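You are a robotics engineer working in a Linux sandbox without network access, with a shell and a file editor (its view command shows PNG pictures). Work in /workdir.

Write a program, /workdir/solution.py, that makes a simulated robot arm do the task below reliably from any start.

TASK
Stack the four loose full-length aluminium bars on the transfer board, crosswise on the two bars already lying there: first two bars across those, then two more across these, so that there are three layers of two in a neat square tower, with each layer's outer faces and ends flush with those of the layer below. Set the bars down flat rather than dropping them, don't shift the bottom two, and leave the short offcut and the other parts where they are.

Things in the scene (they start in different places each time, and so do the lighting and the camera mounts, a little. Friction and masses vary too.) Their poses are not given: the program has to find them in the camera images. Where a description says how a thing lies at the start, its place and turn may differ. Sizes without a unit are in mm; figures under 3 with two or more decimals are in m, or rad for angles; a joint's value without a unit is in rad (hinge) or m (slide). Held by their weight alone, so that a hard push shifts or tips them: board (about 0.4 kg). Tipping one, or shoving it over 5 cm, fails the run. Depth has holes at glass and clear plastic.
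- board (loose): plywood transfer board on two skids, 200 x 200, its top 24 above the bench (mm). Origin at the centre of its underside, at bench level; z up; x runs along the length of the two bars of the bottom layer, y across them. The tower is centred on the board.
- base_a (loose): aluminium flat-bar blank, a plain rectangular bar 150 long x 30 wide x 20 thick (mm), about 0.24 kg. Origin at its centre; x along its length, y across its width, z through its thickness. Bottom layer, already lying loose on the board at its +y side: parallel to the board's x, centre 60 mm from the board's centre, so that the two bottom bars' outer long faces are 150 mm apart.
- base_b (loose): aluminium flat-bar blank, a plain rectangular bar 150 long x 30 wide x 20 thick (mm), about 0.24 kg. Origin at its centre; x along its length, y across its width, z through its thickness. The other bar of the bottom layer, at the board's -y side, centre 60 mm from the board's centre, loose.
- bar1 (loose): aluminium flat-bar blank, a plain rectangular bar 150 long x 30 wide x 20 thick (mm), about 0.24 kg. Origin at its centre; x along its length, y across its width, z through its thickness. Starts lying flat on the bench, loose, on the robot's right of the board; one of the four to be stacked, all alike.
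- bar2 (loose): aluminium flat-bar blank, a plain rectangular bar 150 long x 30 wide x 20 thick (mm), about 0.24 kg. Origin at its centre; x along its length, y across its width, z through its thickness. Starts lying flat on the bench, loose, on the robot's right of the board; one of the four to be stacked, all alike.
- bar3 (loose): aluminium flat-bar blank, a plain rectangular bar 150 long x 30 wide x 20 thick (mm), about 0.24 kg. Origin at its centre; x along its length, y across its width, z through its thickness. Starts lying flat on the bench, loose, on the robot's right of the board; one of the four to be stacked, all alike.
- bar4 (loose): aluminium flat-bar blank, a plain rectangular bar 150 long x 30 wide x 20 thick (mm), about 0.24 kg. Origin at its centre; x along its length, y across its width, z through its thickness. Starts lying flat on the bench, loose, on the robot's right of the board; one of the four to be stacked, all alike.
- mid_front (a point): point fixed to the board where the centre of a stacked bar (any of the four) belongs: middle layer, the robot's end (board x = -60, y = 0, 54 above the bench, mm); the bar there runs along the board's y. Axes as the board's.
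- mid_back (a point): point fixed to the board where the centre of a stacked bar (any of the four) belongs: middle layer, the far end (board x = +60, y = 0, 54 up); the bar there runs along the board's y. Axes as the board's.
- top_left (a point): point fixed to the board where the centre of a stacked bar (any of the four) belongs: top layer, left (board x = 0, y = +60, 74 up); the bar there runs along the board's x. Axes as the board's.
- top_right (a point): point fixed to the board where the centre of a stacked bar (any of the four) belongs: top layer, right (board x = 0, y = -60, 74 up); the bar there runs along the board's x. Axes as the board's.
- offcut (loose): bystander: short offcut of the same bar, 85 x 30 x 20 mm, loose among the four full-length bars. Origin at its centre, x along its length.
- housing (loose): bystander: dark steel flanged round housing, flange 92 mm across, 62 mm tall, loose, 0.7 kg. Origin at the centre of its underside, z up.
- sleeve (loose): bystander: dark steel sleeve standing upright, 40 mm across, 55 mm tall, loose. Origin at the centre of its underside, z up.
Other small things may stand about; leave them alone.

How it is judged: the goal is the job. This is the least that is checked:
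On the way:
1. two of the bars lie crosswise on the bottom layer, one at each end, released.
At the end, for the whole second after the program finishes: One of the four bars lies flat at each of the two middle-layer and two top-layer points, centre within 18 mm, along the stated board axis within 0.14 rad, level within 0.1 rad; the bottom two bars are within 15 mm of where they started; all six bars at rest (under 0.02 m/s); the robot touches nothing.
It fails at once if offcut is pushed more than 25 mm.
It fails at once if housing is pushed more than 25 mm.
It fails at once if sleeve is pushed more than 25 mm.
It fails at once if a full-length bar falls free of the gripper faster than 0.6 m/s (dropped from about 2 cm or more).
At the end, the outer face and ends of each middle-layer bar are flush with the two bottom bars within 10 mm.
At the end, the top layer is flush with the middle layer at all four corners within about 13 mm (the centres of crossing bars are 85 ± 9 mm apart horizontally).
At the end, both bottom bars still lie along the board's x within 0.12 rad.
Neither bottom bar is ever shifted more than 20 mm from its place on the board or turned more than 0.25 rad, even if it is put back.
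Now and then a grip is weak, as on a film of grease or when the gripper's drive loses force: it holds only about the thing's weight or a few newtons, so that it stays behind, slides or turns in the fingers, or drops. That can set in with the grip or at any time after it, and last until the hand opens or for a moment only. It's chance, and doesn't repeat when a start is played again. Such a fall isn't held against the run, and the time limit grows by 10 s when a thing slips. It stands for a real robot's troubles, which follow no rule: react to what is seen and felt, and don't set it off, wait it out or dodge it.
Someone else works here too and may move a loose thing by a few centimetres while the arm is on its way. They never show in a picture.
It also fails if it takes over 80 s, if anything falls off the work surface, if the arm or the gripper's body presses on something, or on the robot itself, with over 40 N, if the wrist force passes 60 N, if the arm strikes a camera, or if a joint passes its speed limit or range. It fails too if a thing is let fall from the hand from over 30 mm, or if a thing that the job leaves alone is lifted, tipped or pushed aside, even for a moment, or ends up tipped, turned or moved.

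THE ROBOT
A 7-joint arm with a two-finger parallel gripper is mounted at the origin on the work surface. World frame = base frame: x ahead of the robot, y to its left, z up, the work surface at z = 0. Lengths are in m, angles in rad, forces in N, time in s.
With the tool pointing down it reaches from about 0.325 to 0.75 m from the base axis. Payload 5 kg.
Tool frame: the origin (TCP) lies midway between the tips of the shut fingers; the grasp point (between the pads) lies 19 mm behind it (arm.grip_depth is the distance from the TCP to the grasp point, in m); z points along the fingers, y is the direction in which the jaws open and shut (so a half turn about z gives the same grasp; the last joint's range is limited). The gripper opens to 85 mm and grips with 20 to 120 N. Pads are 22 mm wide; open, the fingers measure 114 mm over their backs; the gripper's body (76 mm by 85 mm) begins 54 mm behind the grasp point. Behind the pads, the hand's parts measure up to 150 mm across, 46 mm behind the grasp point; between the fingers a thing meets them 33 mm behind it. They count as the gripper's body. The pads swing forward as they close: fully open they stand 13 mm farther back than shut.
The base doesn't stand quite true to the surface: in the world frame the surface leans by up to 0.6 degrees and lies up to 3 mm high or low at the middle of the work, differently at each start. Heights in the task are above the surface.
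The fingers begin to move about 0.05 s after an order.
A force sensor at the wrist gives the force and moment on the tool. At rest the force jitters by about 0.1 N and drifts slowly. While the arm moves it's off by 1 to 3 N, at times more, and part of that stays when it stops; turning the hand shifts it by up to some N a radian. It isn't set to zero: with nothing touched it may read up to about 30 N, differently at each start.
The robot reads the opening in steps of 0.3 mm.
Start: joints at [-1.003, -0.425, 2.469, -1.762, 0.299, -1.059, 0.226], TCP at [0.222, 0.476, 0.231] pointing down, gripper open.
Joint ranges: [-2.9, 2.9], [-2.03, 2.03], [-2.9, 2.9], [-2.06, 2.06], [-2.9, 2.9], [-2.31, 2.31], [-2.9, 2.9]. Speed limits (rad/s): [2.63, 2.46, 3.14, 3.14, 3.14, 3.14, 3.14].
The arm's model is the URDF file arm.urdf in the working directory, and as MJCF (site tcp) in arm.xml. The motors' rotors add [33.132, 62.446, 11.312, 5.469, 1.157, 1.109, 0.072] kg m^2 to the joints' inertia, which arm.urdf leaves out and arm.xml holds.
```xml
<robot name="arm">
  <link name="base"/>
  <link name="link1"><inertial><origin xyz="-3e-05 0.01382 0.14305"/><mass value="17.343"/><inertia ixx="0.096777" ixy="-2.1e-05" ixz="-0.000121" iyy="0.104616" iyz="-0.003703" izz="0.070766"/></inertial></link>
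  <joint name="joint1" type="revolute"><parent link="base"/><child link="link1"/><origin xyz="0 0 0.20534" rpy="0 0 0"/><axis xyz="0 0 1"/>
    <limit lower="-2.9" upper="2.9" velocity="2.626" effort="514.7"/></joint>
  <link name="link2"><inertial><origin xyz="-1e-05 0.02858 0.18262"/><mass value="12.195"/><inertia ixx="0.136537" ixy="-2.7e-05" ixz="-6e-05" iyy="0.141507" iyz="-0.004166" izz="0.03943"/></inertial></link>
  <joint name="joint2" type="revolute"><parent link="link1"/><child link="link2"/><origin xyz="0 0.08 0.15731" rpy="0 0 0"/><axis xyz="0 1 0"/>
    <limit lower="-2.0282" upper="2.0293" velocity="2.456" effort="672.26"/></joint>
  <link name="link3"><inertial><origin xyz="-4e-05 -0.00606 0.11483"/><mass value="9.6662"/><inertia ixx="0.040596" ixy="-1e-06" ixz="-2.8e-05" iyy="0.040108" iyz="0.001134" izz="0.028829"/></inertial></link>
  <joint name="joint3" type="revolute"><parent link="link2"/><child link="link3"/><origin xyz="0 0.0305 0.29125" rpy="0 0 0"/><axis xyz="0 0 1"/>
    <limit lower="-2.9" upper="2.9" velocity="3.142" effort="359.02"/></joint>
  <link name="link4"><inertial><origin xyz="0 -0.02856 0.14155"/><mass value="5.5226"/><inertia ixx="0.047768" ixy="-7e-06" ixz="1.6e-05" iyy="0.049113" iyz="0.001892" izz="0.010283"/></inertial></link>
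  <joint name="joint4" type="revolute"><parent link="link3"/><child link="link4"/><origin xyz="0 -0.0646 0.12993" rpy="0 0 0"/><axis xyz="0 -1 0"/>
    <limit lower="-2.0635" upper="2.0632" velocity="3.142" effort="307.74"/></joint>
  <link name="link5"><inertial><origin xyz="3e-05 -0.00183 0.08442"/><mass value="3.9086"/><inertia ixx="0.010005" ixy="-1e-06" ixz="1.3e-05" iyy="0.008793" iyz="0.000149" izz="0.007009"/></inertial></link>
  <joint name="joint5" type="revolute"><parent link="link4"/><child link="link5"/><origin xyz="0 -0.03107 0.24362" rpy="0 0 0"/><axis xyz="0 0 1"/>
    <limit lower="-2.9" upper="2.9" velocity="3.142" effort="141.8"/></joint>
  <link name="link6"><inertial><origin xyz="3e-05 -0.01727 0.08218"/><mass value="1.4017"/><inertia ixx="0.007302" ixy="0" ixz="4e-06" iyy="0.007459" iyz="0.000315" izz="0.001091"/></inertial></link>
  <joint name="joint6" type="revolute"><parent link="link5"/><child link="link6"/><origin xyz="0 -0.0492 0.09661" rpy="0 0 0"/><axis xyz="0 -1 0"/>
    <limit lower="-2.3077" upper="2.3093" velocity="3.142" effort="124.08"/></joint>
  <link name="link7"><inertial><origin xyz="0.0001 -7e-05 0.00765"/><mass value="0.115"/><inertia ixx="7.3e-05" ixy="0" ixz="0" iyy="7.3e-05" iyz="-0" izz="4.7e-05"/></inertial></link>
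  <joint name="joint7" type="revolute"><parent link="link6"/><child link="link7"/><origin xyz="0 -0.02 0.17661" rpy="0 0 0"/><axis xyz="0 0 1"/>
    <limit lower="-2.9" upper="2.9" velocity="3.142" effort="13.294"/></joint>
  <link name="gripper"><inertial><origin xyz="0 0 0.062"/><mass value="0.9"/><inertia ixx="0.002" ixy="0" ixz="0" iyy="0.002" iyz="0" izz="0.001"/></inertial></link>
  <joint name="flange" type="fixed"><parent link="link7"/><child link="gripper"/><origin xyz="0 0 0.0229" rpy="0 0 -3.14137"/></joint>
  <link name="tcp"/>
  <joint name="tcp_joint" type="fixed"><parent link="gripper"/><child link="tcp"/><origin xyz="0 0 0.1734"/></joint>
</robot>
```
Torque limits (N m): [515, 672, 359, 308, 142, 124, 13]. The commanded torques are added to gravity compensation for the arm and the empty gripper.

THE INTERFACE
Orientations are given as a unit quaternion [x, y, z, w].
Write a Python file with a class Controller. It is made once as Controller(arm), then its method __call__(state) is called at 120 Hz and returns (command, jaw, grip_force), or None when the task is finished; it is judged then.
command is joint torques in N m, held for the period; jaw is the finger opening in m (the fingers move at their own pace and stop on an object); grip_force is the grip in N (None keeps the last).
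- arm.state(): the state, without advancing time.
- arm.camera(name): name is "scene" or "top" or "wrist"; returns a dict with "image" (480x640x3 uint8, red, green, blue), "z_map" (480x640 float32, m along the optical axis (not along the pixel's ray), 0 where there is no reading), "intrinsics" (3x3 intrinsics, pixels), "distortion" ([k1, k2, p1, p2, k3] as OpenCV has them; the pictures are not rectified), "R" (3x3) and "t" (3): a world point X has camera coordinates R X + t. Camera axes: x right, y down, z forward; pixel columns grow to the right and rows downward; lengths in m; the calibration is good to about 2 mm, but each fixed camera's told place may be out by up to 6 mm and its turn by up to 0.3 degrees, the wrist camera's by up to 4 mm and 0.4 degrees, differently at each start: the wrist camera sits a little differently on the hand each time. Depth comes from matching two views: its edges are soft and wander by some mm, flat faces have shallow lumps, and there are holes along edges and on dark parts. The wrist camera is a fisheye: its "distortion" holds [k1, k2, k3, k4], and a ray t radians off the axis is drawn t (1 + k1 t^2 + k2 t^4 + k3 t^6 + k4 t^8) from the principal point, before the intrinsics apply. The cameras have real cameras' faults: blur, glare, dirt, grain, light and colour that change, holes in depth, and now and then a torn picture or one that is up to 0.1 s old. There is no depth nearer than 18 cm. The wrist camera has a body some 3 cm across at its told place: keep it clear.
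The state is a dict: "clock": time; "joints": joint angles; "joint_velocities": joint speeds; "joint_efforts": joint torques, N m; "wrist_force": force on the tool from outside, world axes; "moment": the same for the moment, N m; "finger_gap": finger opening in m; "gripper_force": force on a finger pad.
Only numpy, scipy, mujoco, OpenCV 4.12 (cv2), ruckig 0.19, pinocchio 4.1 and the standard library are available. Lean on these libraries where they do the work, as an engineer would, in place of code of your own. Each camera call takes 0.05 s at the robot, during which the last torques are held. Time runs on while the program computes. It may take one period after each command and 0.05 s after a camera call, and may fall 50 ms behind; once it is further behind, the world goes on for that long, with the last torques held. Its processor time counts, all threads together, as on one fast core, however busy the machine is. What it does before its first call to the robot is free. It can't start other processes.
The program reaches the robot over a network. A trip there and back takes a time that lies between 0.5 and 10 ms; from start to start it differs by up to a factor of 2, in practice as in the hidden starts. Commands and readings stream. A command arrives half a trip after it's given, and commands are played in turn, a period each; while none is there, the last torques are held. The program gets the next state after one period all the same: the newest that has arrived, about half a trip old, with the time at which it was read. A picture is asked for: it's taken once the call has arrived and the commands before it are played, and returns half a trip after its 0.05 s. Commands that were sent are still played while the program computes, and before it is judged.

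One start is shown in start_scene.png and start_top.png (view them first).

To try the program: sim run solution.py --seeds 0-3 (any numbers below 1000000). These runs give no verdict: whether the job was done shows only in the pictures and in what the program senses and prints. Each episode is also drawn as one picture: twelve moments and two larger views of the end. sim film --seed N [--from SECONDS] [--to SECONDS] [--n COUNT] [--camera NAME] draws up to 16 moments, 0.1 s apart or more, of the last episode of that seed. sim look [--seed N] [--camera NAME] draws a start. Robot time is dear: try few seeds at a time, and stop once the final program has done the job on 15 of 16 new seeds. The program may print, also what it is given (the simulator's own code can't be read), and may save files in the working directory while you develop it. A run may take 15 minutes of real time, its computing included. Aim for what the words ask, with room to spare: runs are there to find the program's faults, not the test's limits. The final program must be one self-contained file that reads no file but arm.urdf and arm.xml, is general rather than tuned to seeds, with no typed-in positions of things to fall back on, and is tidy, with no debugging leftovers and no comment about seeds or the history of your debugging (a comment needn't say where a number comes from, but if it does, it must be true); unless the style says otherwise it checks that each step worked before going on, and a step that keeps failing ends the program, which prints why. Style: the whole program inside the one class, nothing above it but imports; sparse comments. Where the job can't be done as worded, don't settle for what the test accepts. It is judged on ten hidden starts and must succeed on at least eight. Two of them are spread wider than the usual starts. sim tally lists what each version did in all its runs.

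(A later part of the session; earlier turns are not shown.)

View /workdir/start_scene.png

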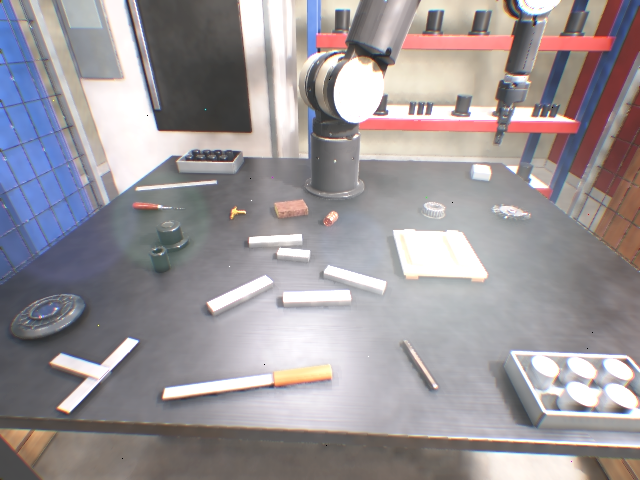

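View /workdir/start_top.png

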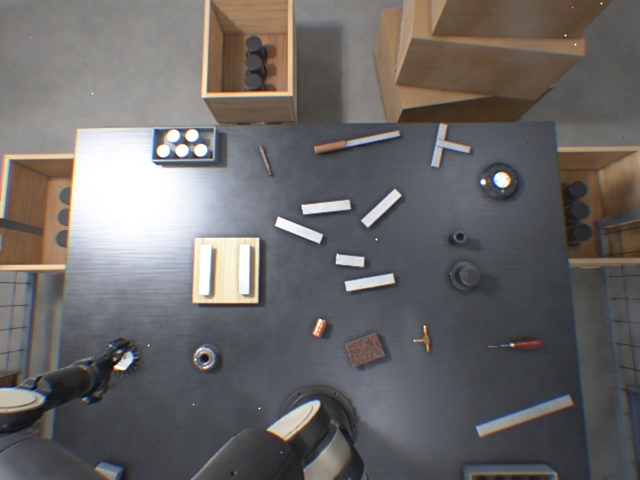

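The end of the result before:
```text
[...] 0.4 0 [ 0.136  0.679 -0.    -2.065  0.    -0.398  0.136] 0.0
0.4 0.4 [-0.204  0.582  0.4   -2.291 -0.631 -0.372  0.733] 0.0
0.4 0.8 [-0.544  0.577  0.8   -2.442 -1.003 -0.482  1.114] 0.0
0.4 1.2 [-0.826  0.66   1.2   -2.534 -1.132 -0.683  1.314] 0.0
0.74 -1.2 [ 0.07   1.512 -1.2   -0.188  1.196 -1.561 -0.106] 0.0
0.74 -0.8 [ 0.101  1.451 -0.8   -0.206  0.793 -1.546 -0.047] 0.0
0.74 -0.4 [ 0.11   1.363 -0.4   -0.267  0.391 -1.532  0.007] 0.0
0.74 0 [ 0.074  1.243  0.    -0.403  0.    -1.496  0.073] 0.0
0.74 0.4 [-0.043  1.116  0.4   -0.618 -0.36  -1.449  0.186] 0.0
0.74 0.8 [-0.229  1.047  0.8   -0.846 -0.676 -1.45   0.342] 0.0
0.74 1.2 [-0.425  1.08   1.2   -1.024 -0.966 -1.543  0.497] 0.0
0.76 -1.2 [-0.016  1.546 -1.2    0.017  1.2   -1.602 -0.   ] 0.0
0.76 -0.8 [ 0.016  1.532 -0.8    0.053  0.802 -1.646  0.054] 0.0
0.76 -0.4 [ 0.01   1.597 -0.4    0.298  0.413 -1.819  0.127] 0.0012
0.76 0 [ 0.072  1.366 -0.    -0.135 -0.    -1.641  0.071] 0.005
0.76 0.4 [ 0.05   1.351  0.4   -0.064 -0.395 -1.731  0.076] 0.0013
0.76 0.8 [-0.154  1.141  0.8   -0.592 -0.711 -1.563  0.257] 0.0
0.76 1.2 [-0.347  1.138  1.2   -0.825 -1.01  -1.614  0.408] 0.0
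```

```bash
cd /workdir; cat > dev/gather.py <<'E'
import pickle, time, os, glob
import cv2
import mujoco
import numpy as np
import ruckig
from scipy.interpolate import CubicSpline
from scipy.spatial.transform import Rotation


class Controller:
    DT = 1 / 120
    SPEED = 0.6 * np.array([2.63, 2.46, 3.14, 3.14, 3.14, 3.14, 3.14])
    ACCEL = np.array([3.0, 3.0, 5.0, 5.0, 7.0, 7.0, 9.0])
    TORQUE = 0.7 * np.array([515, 672, 359, 308, 142, 124, 13])
    OMEGA = np.array([20, 20, 22, 22, 26, 26, 30.0])

    def __init__(self, arm):
        self.arm = arm
        self.model = mujoco.MjModel.from_xml_path("arm.xml")
        self.data = mujoco.MjData(self.model)
        self.state = arm.state()
        self.q = np.array(self.state["joints"])
        self.dq, self.ddq, self.bias = np.zeros((3, 7))
        self.jaw, self.grip = 0.085, 60.0
        self.quiet = False
        self.job = self.run()
        self.log=[];self.pics=[]

    def __call__(self, state):
        self.state = state
        try:
            next(self.job)
        except StopIteration:
            pickle.dump((self.log,self.pics),open('data/g%d.pkl'%len(glob.glob('data/g*.pkl')),'wb'))
            return None
        tau=self.torque()
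        self.log.append(np.r_[state['clock'],self.q,self.dq,state['joints'],state['joint_velocities'],tau,self.bias,state['wrist_force'],state['moment'],state['finger_gap'],state['gripper_force']])
        return tau, self.jaw, self.grip

    def torque(self):
        m, d = self.model, self.data
        err = self.q - self.state["joints"]
        derr = self.dq - self.state["joint_velocities"]
        d.qpos[:], d.qvel[:] = self.state["joints"], self.dq
        mujoco.mj_forward(m, d)
        mass = np.zeros((7, 7))
        mujoco.mj_fullM(m, mass, d.qM)
        if self.quiet: return self.bias
        w = self.OMEGA
        self.bias = self.bias+ mass @ (0.2 * w**3 * err) * self.DT
        tau = mass @ (self.ddq + w**2 * err + 1.6 * w * derr) + d.qfrc_bias + self.bias
        return np.clip(tau, -self.TORQUE, self.TORQUE)

    def fk(self, q):
        m, d = self.model, self.data
        d.qpos[:] = q
        mujoco.mj_kinematics(m, d)
        return d.site_xpos[0].copy(), d.site_xmat[0].reshape(3, 3).copy()

    def ik(self, pose, q):
        c, s = np.cos(pose[3]), np.sin(pose[3])
        goal = np.array([[c, s, 0], [s, -c, 0], [0, 0, -1]])
        swivel = 3 * (np.hypot(*pose[:2]) - 0.52)
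        jac = np.zeros((7, 7)); jac[6, 2] = 1
        q = q.copy()
        for _ in range(40):
            p, rot = self.fk(q)
            err = np.r_[pose[:3] - p, Rotation.from_matrix(goal @ rot.T).as_rotvec(), swivel - q[2]]
            if np.abs(err).max() < 1e-6:
                return q
            mujoco.mj_comPos(self.model, self.data)
            mujoco.mj_jacSite(self.model, self.data, jac[:3], jac[3:6], 0)
            step = np.linalg.solve(jac.T @ jac + 1e-6 * np.eye(7), jac.T @ err)
            q += step * min(1, 0.3 / np.abs(step).max())
        raise RuntimeError("out of reach")

    def follow(self, joints):
        path = CubicSpline(np.linspace(0, 1, len(joints)), joints)
        u = np.linspace(0, 1, 40)
        slope, bend = np.abs(path(u, 1)).max(0) + 1e-6, np.abs(path(u, 2)).max(0) + 1e-6
        otg, inp, out = ruckig.Ruckig(1, self.DT), ruckig.InputParameter(1), ruckig.OutputParameter(1)
        inp.current_position, inp.target_position = [0], [1]
        inp.max_velocity = [min((self.SPEED / slope).min(), np.sqrt(self.ACCEL / bend).min())]
        a=min((self.ACCEL / slope).min(),100)
        inp.max_acceleration = [a]; inp.max_jerk=[a*8]
        while True:
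            res = otg.update(inp, out); out.pass_to_input(inp)
            s, v, a = out.new_position[0], out.new_velocity[0], out.new_acceleration[0]
            self.q, self.dq, self.ddq = path(s), path(s, 1) * v, path(s, 1) * a + path(s, 2) * v * v
            yield
            if res != ruckig.Result.Working: break
        self.dq=self.ddq=np.zeros(7)

    def move(self, pose):
        pose=np.array(pose,float);Q=[self.q]
        for u in np.linspace(0,1,9)[1:]: Q.append(self.ik(self.pose+u*(pose-self.pose),Q[-1]))
        self.pose=pose
        yield from self.follow(Q)

    def wait(self,t):
        for _ in range(round(t/self.DT)): yield

    def snap(self,n):
        self.quiet=True
        yield
        c=self.arm.camera(n); self.quiet=False
        c['name']=n;c['q']=self.state['joints'];c['pose']=getattr(self,'pose',None);self.pics.append(c)
        yield from self.wait(.1)

    def run(self):
        self.model.opt.gravity[:]=0
        for n in ('top','top','top','scene','scene','wrist'): yield from self.snap(n)
        self.pose=np.array([.52,.29,.2,0])
        yield from self.follow([self.q,self.ik(self.pose,np.array([.5,.5,0,-1.5,0,-1.1,.5]))])
        for p in ([.52,.29,.2,0],[.52,.29,.14,0],[.52,.29,.14,1.57],[.52,.29,.14,-1.57],[.55,-.05,.25,-1.57],[.55,-.1,.12,-1.57],[.55,-.1,.12,1.57],[.62,-.05,.08,1.57]):
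            yield from self.move(p)
            yield from self.wait(.3)
            yield from self.snap('wrist')
            yield from self.snap('wrist')
        yield from self.snap('top')
        self.jaw=.03
        yield from self.wait(.8)
        yield from self.snap('wrist')
E
python -c "import mujoco;print(mujoco.__version__, mujoco.mj_fullM.__doc__)"; sim run dev/gather.py --seeds 1
```

```text
3.10.0 mj_fullM(m: mujoco._structs.MjModel, d: mujoco._structs.MjData, dst: typing.Annotated[numpy.typing.NDArray[numpy.float64], "[m, n]", "flags.writeable", "flags.c_contiguous"]) -> None

Convert sparse inertia matrix into full (i.e. dense) matrix.

seed 1: stopped at 0.00 s: the program stopped with an error, or used up its computing time (0.0 s)
  peaks (forces smoothed over 0.04 s; joint_speed as a share of its limit): {'wrist_N': 0.0, 'joint_speed': 0.0}
  printed:
    Traceback (most recent call last):
      File "/workdir/dev/gather.py", line 36, in __call__
        tau=self.torque()
      File "/workdir/dev/gather.py", line 47, in torque
        mujoco.mj_fullM(m, mass, d.qM)
        ~~~~~~~~~~~~~~~^^^^^^^^^^^^^^^
    TypeError: mj_fullM(): incompatible function arguments. The following argument types are supported:
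        1. (m: mujoco._structs.MjModel, d: mujoco._structs.MjData, dst: typing.Annotated[numpy.typing.NDArray[numpy.float64], "[m, n]", "flags.writeable", "flags.c_contiguous"]) -> None
    
    Invoked with: <mujoco._structs.MjModel object at 0x7f0ffaf73870>, array([[0., 0., 0., 0., 0., 0., 0.],
           [0., 0., 0., 0., 0., 0., 0.],
           [0., 0., 0., 0., 0., 0., 0.],
           [0., 0., 0., 0., 0., 0., 0.],
           [0., 0., 0., 0., 0., 0., 0.],
           [0., 0., 0., 0., 0., 0., 0.],
           [0., 0., 0., 0., 0., 0., 0.]]), array([ 3.62117127e+01,  6.63795117e+01, -1.59685641e+00,  1.23718432e+01,
           -9.05177536e-01,  1.44593448e+00,  6.55554498e+00,  9.88002894e-02,
            3.50241543e-01,  5.73898263e-01,  1.24264526e+00, -2.47438094e-02,
            1.39823016e-01, -3.61028376e-02,  1.51812702e-01,  1.19445164e+00,
           -1.26029800e-02,  1.46522843e-01,  1.47246426e-02, -3.84015110e-03,
            4.37277068e-02,  7.26470017e-02, -9.71247228e-07,  5.15319153e-04,
           -2.69016712e-04, -9.49397913e-04, -6.87040163e-07, -1.04096642e-03])
1 run
```

```bash
cd /workdir; sed -i 's/mj_fullM(m, mass, d.qM)/mj_fullM(m, d, mass)/' dev/gather.py; sim run dev/gather.py --seeds 1; sim run dev/gather.py --seeds 6; ls data; python -c "import matplotlib"
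```

```text
seed 1: ran (18.53 s, 0.07 s of it while the program computed)
  peaks (forces smoothed over 0.04 s; joint_speed as a share of its limit): {'wrist_N': 2.31, 'joint_speed': 0.6}
seed 1 drawn, picture: /workdir/pics/film_3_1.png
1 run
seed 6: ran (18.54 s, 0.09 s of it while the program computed)
  peaks (forces smoothed over 0.04 s; joint_speed as a share of its limit): {'wrist_N': 2.28, 'joint_speed': 0.6}
seed 6 drawn, picture: /workdir/pics/film_4_6.png
1 run
g0.pkl
g1.pkl
probe.pkl
Traceback (most recent call last):
  File "<string>", line 1, in <module>
    import matplotlib
ModuleNotFoundError: No module named 'matplotlib'
```

```bash
cd /workdir; cat > dev/v1.py <<'E'
import pickle,numpy as np,cv2,sys
np.set_printoptions(precision=2,suppress=True,linewidth=200)
def hmap(c):
    K=c['intrinsics'];uv=np.stack(np.meshgrid(np.arange(640.),np.arange(480.)),-1).reshape(-1,1,2)
    n=cv2.fisheye.undistortPoints(uv,K,np.array(c['distortion'])) if c['name']=='wrist' else cv2.undistortPoints(uv,K,np.array(c['distortion']))
    P=np.c_[n.reshape(-1,2),np.ones(len(n))]*c['z_map'].reshape(-1,1)
    return ((P-c['t'])@c['R']).reshape(480,640,3)
def col(c):
    H=hmap(c)[...,2];im=cv2.applyColorMap(np.clip((H+.01)/.07*255,0,255).astype('u1'),cv2.COLORMAP_TURBO);im[c['z_map']==0]=0;return im
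if __name__=='__main__':
  for g in (0,1):
    log,P=pickle.load(open(f'data/g{g}.pkl','rb'));L=np.array(log)
    ids=[0,3,8,10,16,20] 
    cv2.imwrite(f'm{g}.png',np.vstack([np.hstack([P[i]['image'][...,::-1],col(P[i])]) for i in (0,8,16,20)]))
    if g==0:
      for r in L[::24]: print('%.2f'%r[0],(r[1:8]-r[15:22])*1e3,r[36:43],r[43:46],r[49]*1e3)
E
python dev/v1.py
```

View /workdir/m0.png

View /workdir/m1.png

```text
0.00 [0. 0. 0. 0. 0. 0. 0.] [0. 0. 0. 0. 0. 0. 0.] [ 1.37 -9.09 -4.07] 85.255
0.31 [-0.01  0.02 -0.01 -0.    0.01 -0.    0.  ] [ 0.03  0.2   0.02 -0.03 -0.    0.01 -0.  ] [ 1.39 -9.01 -4.1 ] 84.96000000000001
0.62 [-0.02  0.01  0.   -0.01  0.03  0.02  0.  ] [-0.01  0.41 -0.   -0.07 -0.    0.02 -0.  ] [ 1.37 -9.11 -4.01] 84.96000000000001
0.92 [ 0.02  0.    0.01 -0.01 -0.01  0.02 -0.  ] [ 0.03  0.52  0.   -0.11 -0.    0.02 -0.  ] [ 1.38 -9.12 -4.  ] 84.96000000000001
1.12 [ 0.66  0.27 -0.82  1.09 -1.76 -1.44  2.11] [ 3.32  4.03 -2.08  1.11 -0.56 -0.24  0.05] [ 0.41 -9.54 -6.15] 84.96000000000001
1.32 [ 0.46 -0.04 -0.5   0.41 -0.65 -0.72  0.55] [ 8.86  5.83 -4.99  3.21 -1.63 -1.34  0.16] [ 0.3  -9.4  -4.18] 84.96000000000001
1.52 [ 0.35 -0.11 -0.25  0.06 -0.15 -0.15  0.14] [13.38  4.2  -7.    3.79 -1.92 -1.61  0.18] [  0.03 -10.66  -3.62] 84.96000000000001
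1.72 [ 0.24  0.08 -0.24  0.11 -0.04 -0.01  0.05] [17.2   4.7  -8.44  4.22 -2.01 -1.64  0.18] [ -1.76 -11.16  -5.24] 84.96000000000001
1.92 [ 0.08  0.04 -0.06  0.03 -0.02  0.02  0.03] [18.79  5.74 -9.16  4.35 -2.03 -1.64  0.19] [ -1.12 -10.87  -4.16] 84.96000000000001
2.12 [ 0.02  0.07 -0.06  0.05 -0.01  0.   -0.03] [19.23  6.57 -9.39  4.39 -2.04 -1.67  0.19] [-2.89 -9.82 -6.43] 84.96000000000001
2.32 [-0.2  -0.01  0.18 -0.01  0.    0.02 -0.07] [17.94  5.76 -9.1   4.44 -2.04 -1.67  0.19] [ -1.8  -10.21  -5.51] 84.96000000000001
2.52 [-0.29  0.03  0.33 -0.11  0.09  0.02 -0.15] [15.62  6.97 -8.19  4.22 -1.99 -1.65  0.18] [-3.78 -9.77 -3.94] 84.96000000000001
2.72 [-0.22  0.1   0.37 -0.06  0.04  0.04 -0.12] [12.72  9.05 -6.33  3.99 -1.9  -1.62  0.17] [-3.9  -9.2  -4.12] 84.96000000000001
2.92 [-0.38 -0.14  0.42 -0.06  0.07  0.02 -0.13] [ 9.    7.99 -4.34  3.88 -1.84 -1.58  0.16] [-3.99 -9.1  -4.13] 84.96000000000001
3.12 [-0.35 -0.14  0.43 -0.07  0.08  0.05 -0.13] [ 5.07  5.36 -2.34  3.74 -1.78 -1.53  0.15] [-3.96 -9.09 -4.12] 84.96000000000001
3.32 [-0.37 -0.11  0.43 -0.06  0.09  0.01 -0.13] [ 1.14  2.67 -0.33  3.59 -1.72 -1.49  0.14] [-4.04 -9.05 -4.15] 84.96000000000001
3.62 [-0.38 -0.12  0.42 -0.07  0.05  0.07 -0.13] [-2.41  0.18  1.51  3.46 -1.66 -1.45  0.13] [-3.98 -9.11 -4.14] 84.96000000000001
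3.83 [-0.24  0.29  0.16 -1.98 -0.28  3.31  0.48] [-5.81  3.3   3.14  0.76 -1.71 -0.11  0.14] [-3.63 -9.54 -3.15] 84.96000000000001
4.03 [ 0.   -0.18  0.04 -0.72 -0.04  0.79  0.08] [-6.88  1.64  3.53 -2.44 -1.83  1.38  0.16] [-4.73 -9.1  -6.63] 84.96000000000001
4.22 [ 0.03  0.11 -0.01 -0.07 -0.08 -0.07  0.03] [-7.19  6.05  3.59 -3.83 -1.86  1.69  0.16] [-3.81 -9.17 -4.52] 84.96000000000001
4.42 [ 0.01 -0.06 -0.01  0.04 -0.04 -0.17  0.03] [-6.85  6.14  3.55 -3.78 -1.89  1.58  0.17] [-3.87 -9.15 -4.3 ] 84.96000000000001
4.73 [ 0.03 -0.05 -0.    0.06 -0.04 -0.16  0.03] [-6.43  4.13  3.5  -3.62 -1.93  1.45  0.17] [-3.91 -9.15 -4.41] 84.96000000000001
4.93 [ 0.05 -0.07 -0.01  0.06  0.14 -0.16 -3.6 ] [-5.98  2.04  3.43 -3.49 -1.95  1.32 -0.06] [-3.82 -9.62 -4.09] 84.96000000000001
5.13 [ 0.06 -0.1  -0.01  0.06  0.18 -0.16 -1.21] [-5.47 -0.01  3.34 -3.37 -1.8   1.19 -0.21] [-1.32 -9.85 -3.73] 84.96000000000001
5.33 [ 0.02 -0.11 -0.03  0.04  0.18 -0.15 -0.23] [-4.96 -2.04  3.23 -3.25 -1.65  1.06 -0.27] [ -0.63 -10.07  -4.  ] 84.96000000000001
5.53 [ 0.05 -0.06 -0.02  0.05  0.19 -0.15 -0.04] [-4.39 -3.9   3.1  -3.13 -1.49  0.93 -0.27] [ 2.16 -8.65 -3.7 ] 84.96000000000001
5.73 [ 0.03 -0.01 -0.02  0.04  0.17 -0.14  0.41] [-3.9  -5.21  2.99 -3.   -1.34  0.8  -0.26] [ 2.43 -6.75 -3.81] 84.96000000000001
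5.93 [ 0.04 -0.01 -0.06  0.05  0.18 -0.18  0.71] [-3.34 -5.72  2.88 -2.91 -1.18  0.66 -0.22] [ 2.75 -7.26 -4.06] 84.96000000000001
6.13 [ 0.06  0.02 -0.05  0.08  0.19 -0.16  0.75] [-2.85 -5.77  2.76 -2.81 -1.03  0.53 -0.16] [ 2.73 -7.2  -4.04] 84.96000000000001
6.39 [ 0.05  0.02 -0.02  0.03  0.17 -0.16  0.72] [-2.39 -5.43  2.63 -2.74 -0.88  0.41 -0.11] [ 2.55 -7.25 -3.98] 84.96000000000001
6.64 [ 0.04  0.03 -0.04  0.05  0.18 -0.15  3.19] [-1.93 -4.99  2.53 -2.65 -0.73  0.28 -0.  ] [ 2.72 -7.32 -3.9 ] 84.96000000000001
6.84 [ 0.05  0.03 -0.03  0.04  0.2  -0.17  1.3 ] [-1.4  -4.23  2.46 -2.57 -0.57  0.15  0.18] [ 2.16 -7.59 -5.42] 84.96000000000001
7.04 [ 0.02  0.06 -0.05  0.06  0.16 -0.14  0.53] [-0.89 -3.43  2.34 -2.51 -0.41  0.02  0.25] [ 1.17 -9.03 -4.33] 84.96000000000001
7.24 [ 0.08  0.02 -0.04  0.01  0.16 -0.13  0.05] [-0.3  -2.8   2.22 -2.44 -0.26 -0.11  0.27] [ -1.51 -10.41  -4.73] 84.96000000000001
7.44 [ 0.05  0.02 -0.06  0.04  0.14 -0.16  0.02] [ 0.15 -2.03  2.14 -2.34 -0.11 -0.25  0.27] [-3.24 -9.17 -3.53] 84.96000000000001
7.64 [ 0.04  0.04 -0.04  0.03  0.17 -0.19  0.02] [ 0.65 -1.25  2.05 -2.29  0.05 -0.38  0.27] [-5.24 -9.08 -3.64] 84.96000000000001
7.84 [ 0.04  0.02  0.01  0.07  0.16 -0.18 -0.05] [ 1.19 -0.45  1.97 -2.22  0.21 -0.52  0.27] [-6.5  -6.42 -3.5 ] 84.96000000000001
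8.04 [ 0.06  0.03 -0.01  0.05  0.19 -0.15 -0.01] [ 1.72  0.25  1.87 -2.14  0.37 -0.65  0.28] [-7.26 -5.34 -4.44] 84.96000000000001
8.24 [ 0.07  0.04 -0.01  0.06  0.18 -0.16 -0.12] [ 2.25  1.06  1.79 -2.08  0.53 -0.79  0.27] [-6.91 -3.32 -4.46] 84.96000000000001
8.44 [ 0.06  0.04 -0.    0.05  0.18 -0.15 -0.55] [ 2.66  1.9   1.7  -1.99  0.69 -0.92  0.25] [-6.13 -2.53 -4.39] 84.96000000000001
8.64 [ 0.03  0.07 -0.01  0.04  0.19 -0.16 -0.8 ] [ 3.18  2.67  1.61 -1.91  0.85 -1.05  0.19] [-6.08 -2.53 -3.85] 84.96000000000001
8.84 [ 0.04  0.05 -0.02  0.03  0.21 -0.14 -0.78] [ 3.6   3.14  1.51 -1.82  1.   -1.18  0.13] [-6.04 -2.49 -3.81] 84.96000000000001
9.15 [ 0.04  0.03 -0.05  0.05  0.15 -0.15 -0.76] [ 4.    3.52  1.43 -1.74  1.14 -1.3   0.08] [-5.98 -2.46 -3.89] 84.96000000000001
9.35 [-0.74 -0.37 -0.7  -0.6   0.72  0.46 -2.53] [-0.39 -0.95 -0.93 -2.5   1.56 -1.33 -0.07] [-6.5  -1.49 -4.36] 84.96000000000001
9.55 [-0.38 -0.06 -0.24 -0.19  0.23 -0.47 -0.8 ] [-7.25 -4.78 -3.65 -3.53  1.88 -1.28 -0.18] [-5.51 -0.19 -3.9 ] 84.96000000000001
9.75 [-0.25  0.06  0.05  0.93  0.14 -0.33 -0.28] [-11.33  -4.45  -4.16  -3.42   1.99  -1.61  -0.22] [-6.09 -2.45 -2.89] 84.96000000000001
9.95 [-0.18 -0.11  0.93  1.35 -1.75 -0.23  0.14] [-12.56  -5.74  -2.95   1.29   1.74  -1.74  -0.22] [-5.67 -4.12 -4.31] 84.96000000000001
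10.15 [ 0.08  0.05  0.64  0.36 -2.07  0.01  0.35] [-13.36  -7.2    1.77   3.42  -0.87  -1.76  -0.2 ] [-5.56 -4.07 -2.61] 84.96000000000001
10.35 [ 0.11  0.2   0.08  0.07 -0.35  0.13  0.3 ] [-12.05  -3.09   3.38   3.96  -1.71  -1.68  -0.17] [-6.03 -2.73 -4.1 ] 84.96000000000001
10.55 [ 0.24  0.19 -0.04 -0.07 -0.09  0.14  0.31] [-9.16  1.52  3.63  3.8  -1.81 -1.55 -0.15] [-5.8  -2.53 -4.13] 84.96000000000001
10.86 [ 0.34  0.09 -0.05 -0.08 -0.09  0.14  0.31] [-5.8   4.18  3.63  3.66 -1.87 -1.44 -0.13] [-5.79 -2.53 -4.03] 84.96000000000001
11.06 [-0.32  0.15  0.   -2.23  0.02  3.41 -0.63] [-4.6   7.28  3.61  1.38 -1.91 -0.31 -0.13] [-7.07 -1.54 -1.03] 84.96000000000001
11.26 [-0.08 -0.28  0.03 -0.74 -0.02  1.03 -0.16] [-7.5   6.54  3.82 -2.54 -1.86  1.42 -0.16] [-5.24 -2.24 -3.75] 84.96000000000001
11.46 [-0.09  0.1   0.02 -0.31  0.01  0.21  0.05] [-7.81  1.89  3.9  -3.73 -1.86  1.85 -0.17] [-5.72 -3.36 -5.62] 84.96000000000001
11.66 [ 0.04  0.07 -0.03  0.09 -0.03 -0.29  0.05] [-8.94  8.25  3.87 -4.14 -1.87  1.77 -0.17] [-5.72 -2.74 -4.03] 84.96000000000001
11.86 [ 0.1  -0.09 -0.06  0.15 -0.04 -0.3   0.02] [-7.82  6.7   3.64 -3.76 -1.9   1.52 -0.16] [-5.81 -2.68 -4.16] 84.96000000000001
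12.16 [ 0.13 -0.06 -0.09  0.16 -0.02 -0.33  0.02] [-6.71  4.78  3.32 -3.4  -1.92  1.29 -0.16] [-5.75 -2.72 -4.11] 84.96000000000001
12.36 [ 0.1  -0.09 -0.08  0.13 -0.03 -0.3  -0.45] [-5.45  2.62  2.98 -3.   -1.95  1.04 -0.18] [-5.99 -3.05 -4.06] 84.96000000000001
12.56 [ 0.09 -0.1  -0.11  0.13  0.19 -0.29 -0.75] [-4.17  0.53  2.65 -2.6  -1.89  0.8  -0.23] [-6.13 -4.51 -3.38] 84.96000000000001
12.76 [ 0.09 -0.11 -0.09  0.11  0.13 -0.31 -0.2 ] [-2.96 -1.56  2.31 -2.22 -1.76  0.54 -0.27] [-7.15 -6.79 -2.68] 84.96000000000001
12.96 [ 0.09 -0.09 -0.07  0.13  0.14 -0.32 -0.06] [-1.68 -3.31  1.98 -1.84 -1.63  0.29 -0.27] [-4.87 -7.42 -3.1 ] 84.96000000000001
13.16 [ 0.11 -0.03 -0.1   0.16  0.13 -0.31 -0.04] [-0.47 -4.75  1.67 -1.47 -1.5   0.04 -0.27] [-4.69 -8.94 -3.71] 84.96000000000001
13.36 [ 0.09 -0.02 -0.07  0.16  0.14 -0.3  -0.02] [ 0.8  -5.29  1.36 -1.1  -1.38 -0.21 -0.28] [-1.91 -9.78 -3.96] 84.96000000000001
13.56 [ 0.13  0.02 -0.09  0.15  0.18 -0.33 -0.02] [ 2.08 -5.3   1.03 -0.73 -1.25 -0.46 -0.28] [ -0.51 -10.32  -3.32] 84.96000000000001
13.76 [ 0.1   0.03 -0.07  0.16  0.18 -0.29  0.01] [ 3.34 -4.9   0.73 -0.4  -1.11 -0.71 -0.27] [ 2.03 -9.09 -3.89] 84.96000000000001
13.96 [ 0.12  0.06 -0.05  0.13  0.16 -0.31  0.32] [ 4.53 -4.3   0.41 -0.05 -0.98 -0.96 -0.27] [ 2.34 -6.95 -3.48] 84.96000000000001
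14.16 [ 0.09  0.04 -0.06  0.14  0.15 -0.3   0.63] [ 5.74 -3.57  0.09  0.29 -0.85 -1.21 -0.23] [ 2.95 -7.1  -3.84] 84.96000000000001
14.36 [ 0.01  0.03 -0.07  0.14  0.15 -0.31  0.76] [ 6.53 -2.89 -0.22  0.63 -0.72 -1.47 -0.17] [ 2.8  -7.16 -3.91] 84.96000000000001
14.62 [-0.01  0.03 -0.06  0.16  0.18  0.13  0.77] [ 6.61 -2.17 -0.56  0.98 -0.59 -1.57 -0.11] [ 2.84 -7.07 -4.05] 84.96000000000001
14.87 [-0.01  0.22  0.33  0.42 -0.47  0.05  1.69] [ 6.64 -0.88 -0.63  1.45 -0.53 -1.49 -0.05] [ 2.04 -7.81 -3.48] 84.96000000000001
15.07 [-0.81  0.01  0.51  0.41 -0.88 -0.24  1.32] [ 0.53  4.99  2.96  3.18 -1.56 -1.59  0.14] [ 2.72 -7.75 -3.02] 84.96000000000001
15.27 [-0.26 -0.1   0.1   0.05 -0.18  0.03  0.17] [-5.6   2.39  3.77  3.82 -1.98 -1.65  0.18] [ 3.91 -5.44 -4.81] 84.96000000000001
15.47 [-0.06  0.21  0.06  0.01  0.17  0.04 -0.15] [-7.03  7.01  4.83  4.19 -1.99 -1.63  0.18] [ 3.13 -7.55 -3.83] 84.96000000000001
15.67 [ 0.01 -0.06 -0.15 -0.13  0.22  0.07 -0.15] [-7.15  7.08  4.19  3.81 -1.8  -1.59  0.17] [ 2.96 -7.61 -4.07] 84.96000000000001
15.97 [ 0.02 -0.1  -0.19 -0.13  0.22  0.08 -0.14] [-7.02  5.17  3.44  3.47 -1.64 -1.54  0.15] [ 2.9  -7.52 -4.13] 84.96000000000001
16.23 [ 0.02 -0.13 -0.15 -0.17  0.22  0.05 -0.16] [-6.73  3.04  2.68  3.12 -1.47 -1.5   0.14] [ 2.83 -7.56 -4.06] 84.96000000000001
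16.43 [ 0.   -0.09 -0.16 -0.15  0.25  0.08 -0.16] [-6.43  0.88  1.88  2.74 -1.28 -1.45  0.13] [ 2.83 -7.55 -4.04] 62.245000000000005
16.63 [ 0.02 -0.08 -0.14 -0.15  0.18  0.09 -0.14] [-6.09 -1.44  1.1   2.37 -1.11 -1.4   0.12] [ 2.88 -7.55 -4.24] 31.86
16.83 [ 0.04 -0.11 -0.17 -0.12  0.22  0.07 -0.12] [-5.86 -3.45  0.3   1.99 -0.93 -1.35  0.11] [ 2.8  -7.58 -4.2 ] 30.090000000000003
17.08 [ 0.04 -0.03 -0.14 -0.17  0.23  0.07 -0.13] [-5.57 -4.56 -0.47  1.62 -0.75 -1.31  0.09] [ 2.76 -7.61 -4.05] 30.090000000000003
```

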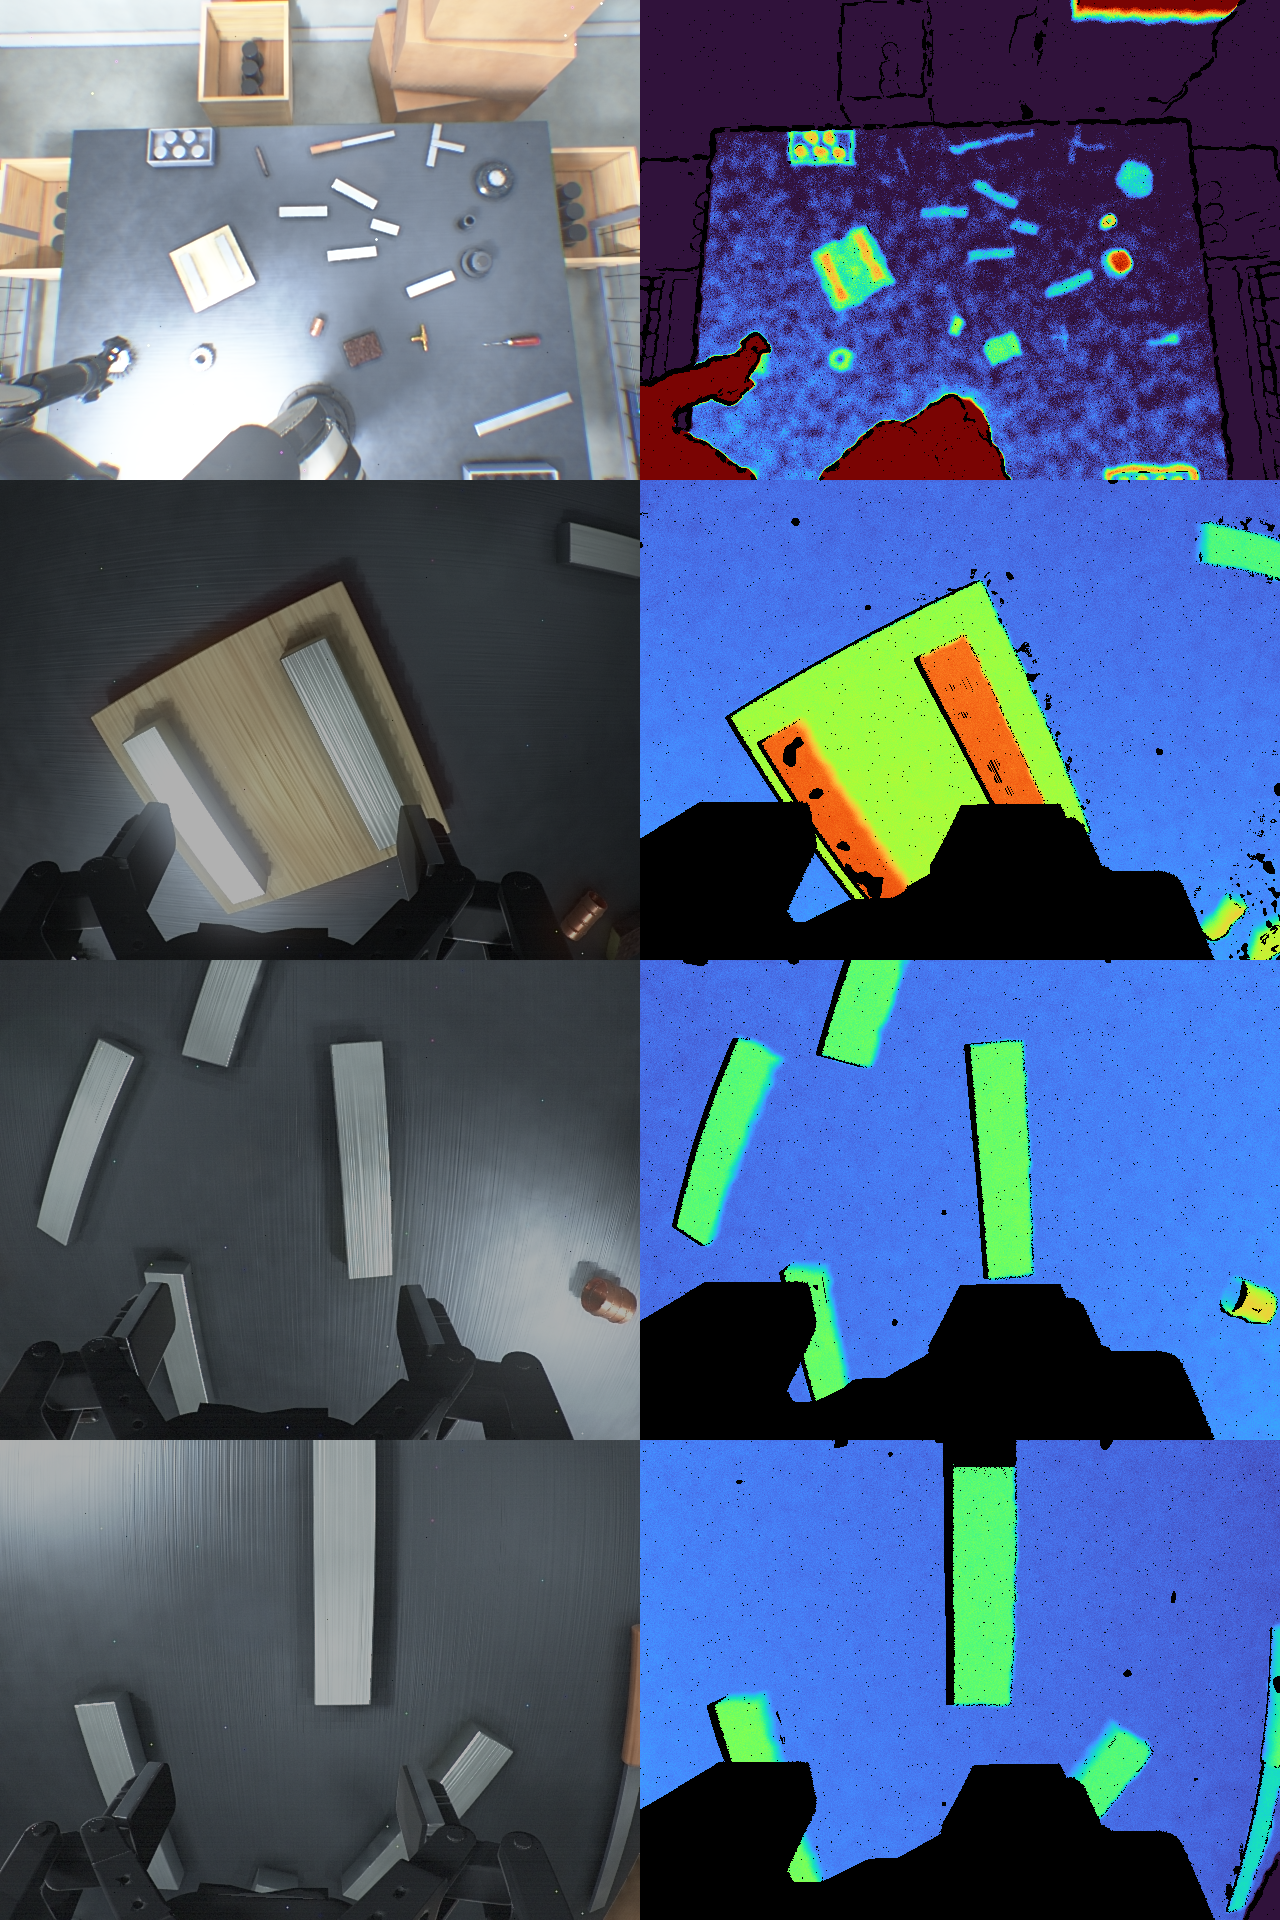

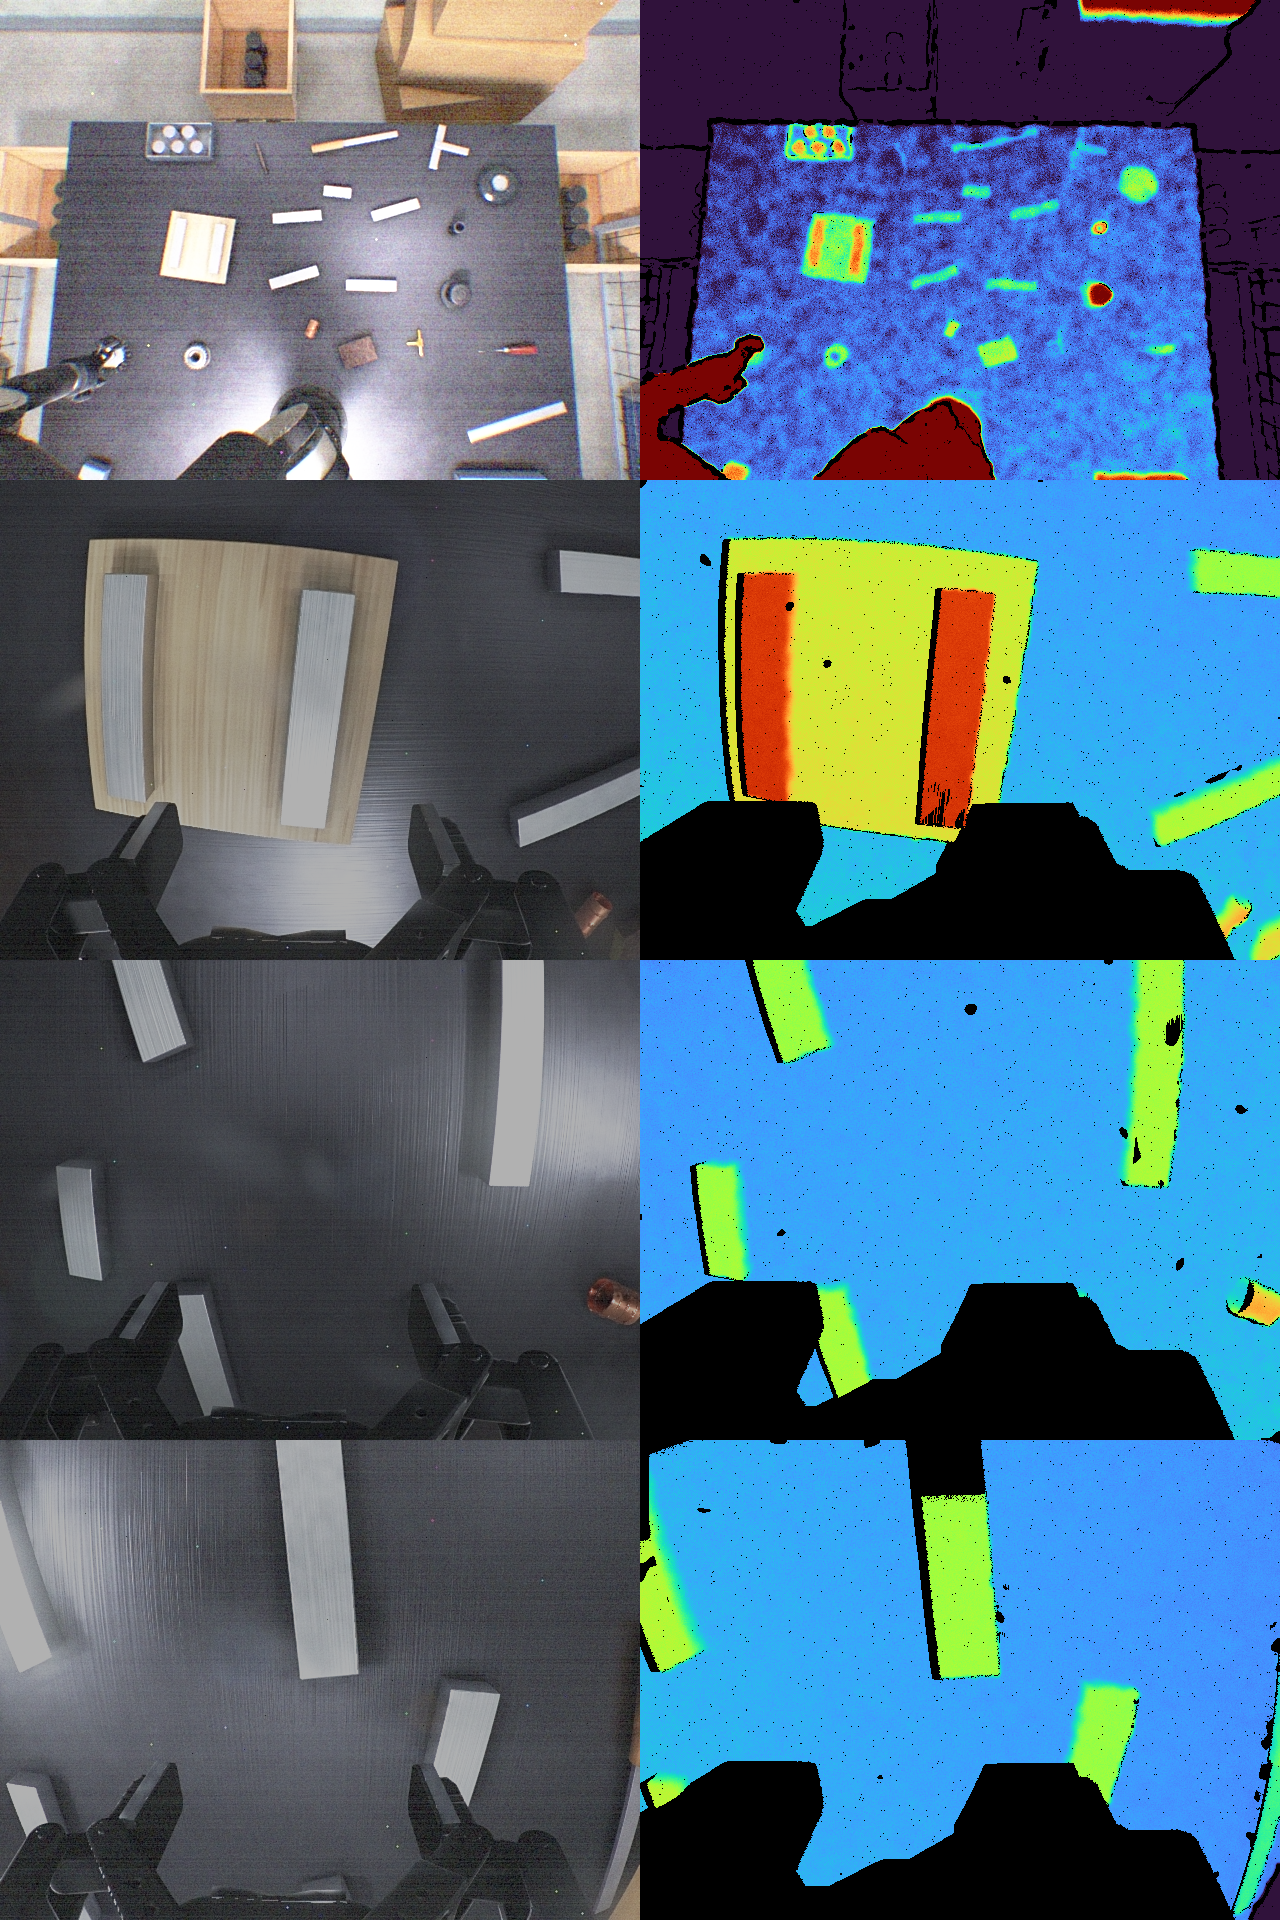

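```bash
cd /workdir; cat > dev/v2.py <<'E'
from v1 import *
for g in (0,1):
    log,P=pickle.load(open(f'data/g{g}.pkl','rb'))
    for i,c in enumerate(P):
        if c['name']=='scene':continue
        X=hmap(c)[c['z_map']>0][::7]
        X=X[(X[:,0]>.2)&(X[:,0]<.9)&(abs(X[:,1])<.6)]
        A=np.c_[X[:,:2]-[.55,0],np.ones(len(X))];k=abs(X[:,2])<.014
        for t in (.008,.004,.003,.003):
            p=np.linalg.lstsq(A[k],X[k,2])[0];r=X[:,2]-A@p;k=abs(r)<t*(2 if c['name']=='top' else 1)
        C=-c['R'].T@c['t']
        lv=[(np.median(r[abs(r-l)<.002])*1e3,np.std(r[abs(r-l)<.003])*1e3) if (abs(r-l)<.002).sum()>200 else (0,0) for l in (.02,.024,.044)]
        print(g,i,c['name'],c['pose'],p*1e3,'under %.1f'%(1e3*p@[C[0]-.55,C[1],1]),'sd %.2f'%(r[k].std()*1e3),np.ravel(lv))
E
cd dev; cd ..; PYTHONPATH=dev python dev/v2.py
```

```text
Traceback (most recent call last):
  File "/workdir/dev/v2.py", line 1, in <module>
    from v1 import *
  File "/workdir/dev/v1.py", line 1, in <module>
    import pickle,numpy as np,cv2,sys
ModuleNotFoundError: No module named 'cv2'
```

```bash
cd /workdir; python dev/v2.py
```

```text
0 0 top None [-9.95  4.21 -8.67] under -6.9 sd 2.71 [20.25  1.68 23.97  1.7   0.    0.  ]
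0 1 top None [-10.15   3.96  -8.65] under -6.8 sd 2.72 [20.25  1.68 23.9   1.59  0.    0.  ]
0 2 top None [-10.26   4.69  -8.76] under -6.9 sd 2.72 [20.06  1.71 23.87  1.7   0.    0.  ]
0 5 wrist None [-11.67  -2.42   0.03] under 2.0 sd 0.89 [19.78  1.97 24.04  0.95 44.01  1.02]
0 6 wrist [0.52 0.29 0.2  0.  ] [-11.67   1.65  -0.45] under -0.6 sd 0.84 [20.16  1.59 24.07  0.91 43.96  0.85]
0 7 wrist [0.52 0.29 0.2  0.  ] [-11.56   1.68  -0.46] under -0.6 sd 0.83 [20.04  1.63 24.07  0.9  44.05  0.85]
0 8 wrist [0.52 0.29 0.14 0.  ] [-11.65   1.54  -0.29] under -0.5 sd 0.76 [20.04  1.59 24.06  0.8  44.05  0.78]
0 9 wrist [0.52 0.29 0.14 0.  ] [-11.74   1.69  -0.33] under -0.5 sd 0.77 [20.1   1.61 24.07  0.78 44.06  0.79]
0 10 wrist [0.52 0.29 0.14 1.57] [-10.81  -3.62   1.24] under 0.1 sd 0.77 [ 0.    0.   24.05  0.76 44.01  0.77]
0 11 wrist [0.52 0.29 0.14 1.57] [-10.76  -3.62   1.24] under 0.1 sd 0.77 [ 0.    0.   24.06  0.79 44.03  0.81]
0 12 wrist [ 0.52  0.29  0.14 -1.57] [-6.21  2.44 -0.31] under 0.4 sd 0.77 [ 0.    0.   24.05  0.77 44.    0.81]
0 13 wrist [ 0.52  0.29  0.14 -1.57] [-6.19  2.42 -0.33] under 0.4 sd 0.77 [ 0.    0.   24.06  0.77 44.06  0.83]
0 14 wrist [ 0.55 -0.05  0.25 -1.57] [-6.21  2.37  0.4 ] under 0.1 sd 0.89 [19.92  1.07 24.57  1.77  0.    0.  ]
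0 15 wrist [ 0.55 -0.05  0.25 -1.57] [-6.07  2.39  0.4 ] under 0.1 sd 0.90 [19.88  1.09 24.47  1.78  0.    0.  ]
0 16 wrist [ 0.55 -0.1   0.12 -1.57] [-6.23  2.63  0.85] under 0.4 sd 0.75 [19.89  0.8   0.    0.    0.    0.  ]
0 17 wrist [ 0.55 -0.1   0.12 -1.57] [-6.2   2.55  0.83] under 0.4 sd 0.74 [19.91  0.8   0.    0.    0.    0.  ]
0 18 wrist [ 0.55 -0.1   0.12  1.57] [-10.74  -3.83   0.16] under 0.1 sd 0.74 [19.86  0.8   0.    0.    0.    0.  ]
0 19 wrist [ 0.55 -0.1   0.12  1.57] [-10.74  -3.72   0.16] under 0.1 sd 0.75 [19.91  0.81  0.    0.    0.    0.  ]
0 20 wrist [ 0.62 -0.05  0.08  1.57] [-10.64  -3.6    0.55] under -0.4 sd 0.71 [19.98  0.79  0.    0.    0.    0.  ]
0 21 wrist [ 0.62 -0.05  0.08  1.57] [-10.76  -3.89   0.54] under -0.5 sd 0.71 [19.97  0.79  0.    0.    0.    0.  ]
0 22 top [ 0.62 -0.05  0.08  1.57] [-9.92  4.61 -8.9 ] under -7.1 sd 2.75 [19.96  1.76 23.84  1.7   0.    0.  ]
0 23 wrist [ 0.62 -0.05  0.08  1.57] [-10.74  -3.56   0.56] under -0.4 sd 0.71 [19.95  0.8   0.    0.    0.    0.  ]
1 0 top None [-5.76 -2.6  -2.37] under -1.4 sd 2.73 [20.35  1.69 23.95  1.68  0.    0.  ]
1 1 top None [-6.23 -2.87 -2.44] under -1.4 sd 2.74 [20.2   1.81 23.91  1.6   0.    0.  ]
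1 2 top None [-5.51 -2.68 -2.4 ] under -1.5 sd 2.70 [20.23  1.69 23.93  1.68  0.    0.  ]
1 5 wrist None [-11.52   0.17   5.1 ] under 8.5 sd 0.87 [19.8   1.86 24.    1.04 43.89  0.96]
1 6 wrist [0.52 0.29 0.2  0.  ] [-10.74   4.51   4.76] under 5.4 sd 0.83 [20.01  1.58 24.    0.89 43.95  0.85]
1 7 wrist [0.52 0.29 0.2  0.  ] [-10.61   4.48   4.78] under 5.5 sd 0.84 [19.95  1.58 24.    0.89 44.03  0.86]
1 8 wrist [0.52 0.29 0.14 0.  ] [-10.75   4.45   4.81] under 5.5 sd 0.78 [19.96  1.61 24.02  0.82 43.97  0.76]
1 9 wrist [0.52 0.29 0.14 0.  ] [-10.48   4.54   4.78] under 5.5 sd 0.78 [19.96  1.6  24.01  0.82 44.    0.78]
1 10 wrist [0.52 0.29 0.14 1.57] [-10.15  -1.57   6.6 ] under 6.2 sd 0.76 [ 0.    0.   24.    0.79 44.    0.82]
1 11 wrist [0.52 0.29 0.14 1.57] [-10.21  -1.65   6.63] under 6.2 sd 0.76 [ 0.    0.   23.98  0.79 43.96  0.81]
1 12 wrist [ 0.52  0.29  0.14 -1.57] [-4.44  5.22  4.78] under 6.0 sd 0.77 [ 0.    0.   24.    0.78 43.94  0.79]
1 13 wrist [ 0.52  0.29  0.14 -1.57] [-4.53  4.96  4.84] under 6.1 sd 0.77 [ 0.    0.   24.03  0.78 43.95  0.82]
1 14 wrist [ 0.55 -0.05  0.25 -1.57] [-4.49  5.16  5.83] under 5.2 sd 0.89 [19.91  1.08 24.73  1.8   0.    0.  ]
1 15 wrist [ 0.55 -0.05  0.25 -1.57] [-4.51  5.    5.81] under 5.2 sd 0.89 [19.85  1.09 24.62  1.73  0.    0.  ]
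1 16 wrist [ 0.55 -0.1   0.12 -1.57] [-4.54  5.01  6.05] under 5.2 sd 0.74 [19.87  0.85  0.    0.    0.    0.  ]
1 17 wrist [ 0.55 -0.1   0.12 -1.57] [-4.45  5.07  6.05] under 5.2 sd 0.74 [19.86  0.89  0.    0.    0.    0.  ]
1 18 wrist [ 0.55 -0.1   0.12  1.57] [-10.26  -1.61   5.41] under 5.3 sd 0.73 [19.9   0.86  0.    0.    0.    0.  ]
1 19 wrist [ 0.55 -0.1   0.12  1.57] [-10.21  -1.63   5.41] under 5.3 sd 0.73 [19.89  0.86  0.    0.    0.    0.  ]
1 20 wrist [ 0.62 -0.05  0.08  1.57] [-10.23  -1.68   5.8 ] under 4.9 sd 0.70 [19.85  0.77  0.    0.    0.    0.  ]
1 21 wrist [ 0.62 -0.05  0.08  1.57] [-10.2   -1.56   5.79] under 4.9 sd 0.71 [19.88  0.79  0.    0.    0.    0.  ]
1 22 top [ 0.62 -0.05  0.08  1.57] [-6.27 -3.15 -2.41] under -1.4 sd 2.73 [20.15  1.73 24.14  1.7   0.    0.  ]
1 23 wrist [ 0.62 -0.05  0.08  1.57] [-10.19  -1.66   5.8 ] under 4.9 sd 0.71 [19.86  0.76  0.    0.    0.    0.  ]
```

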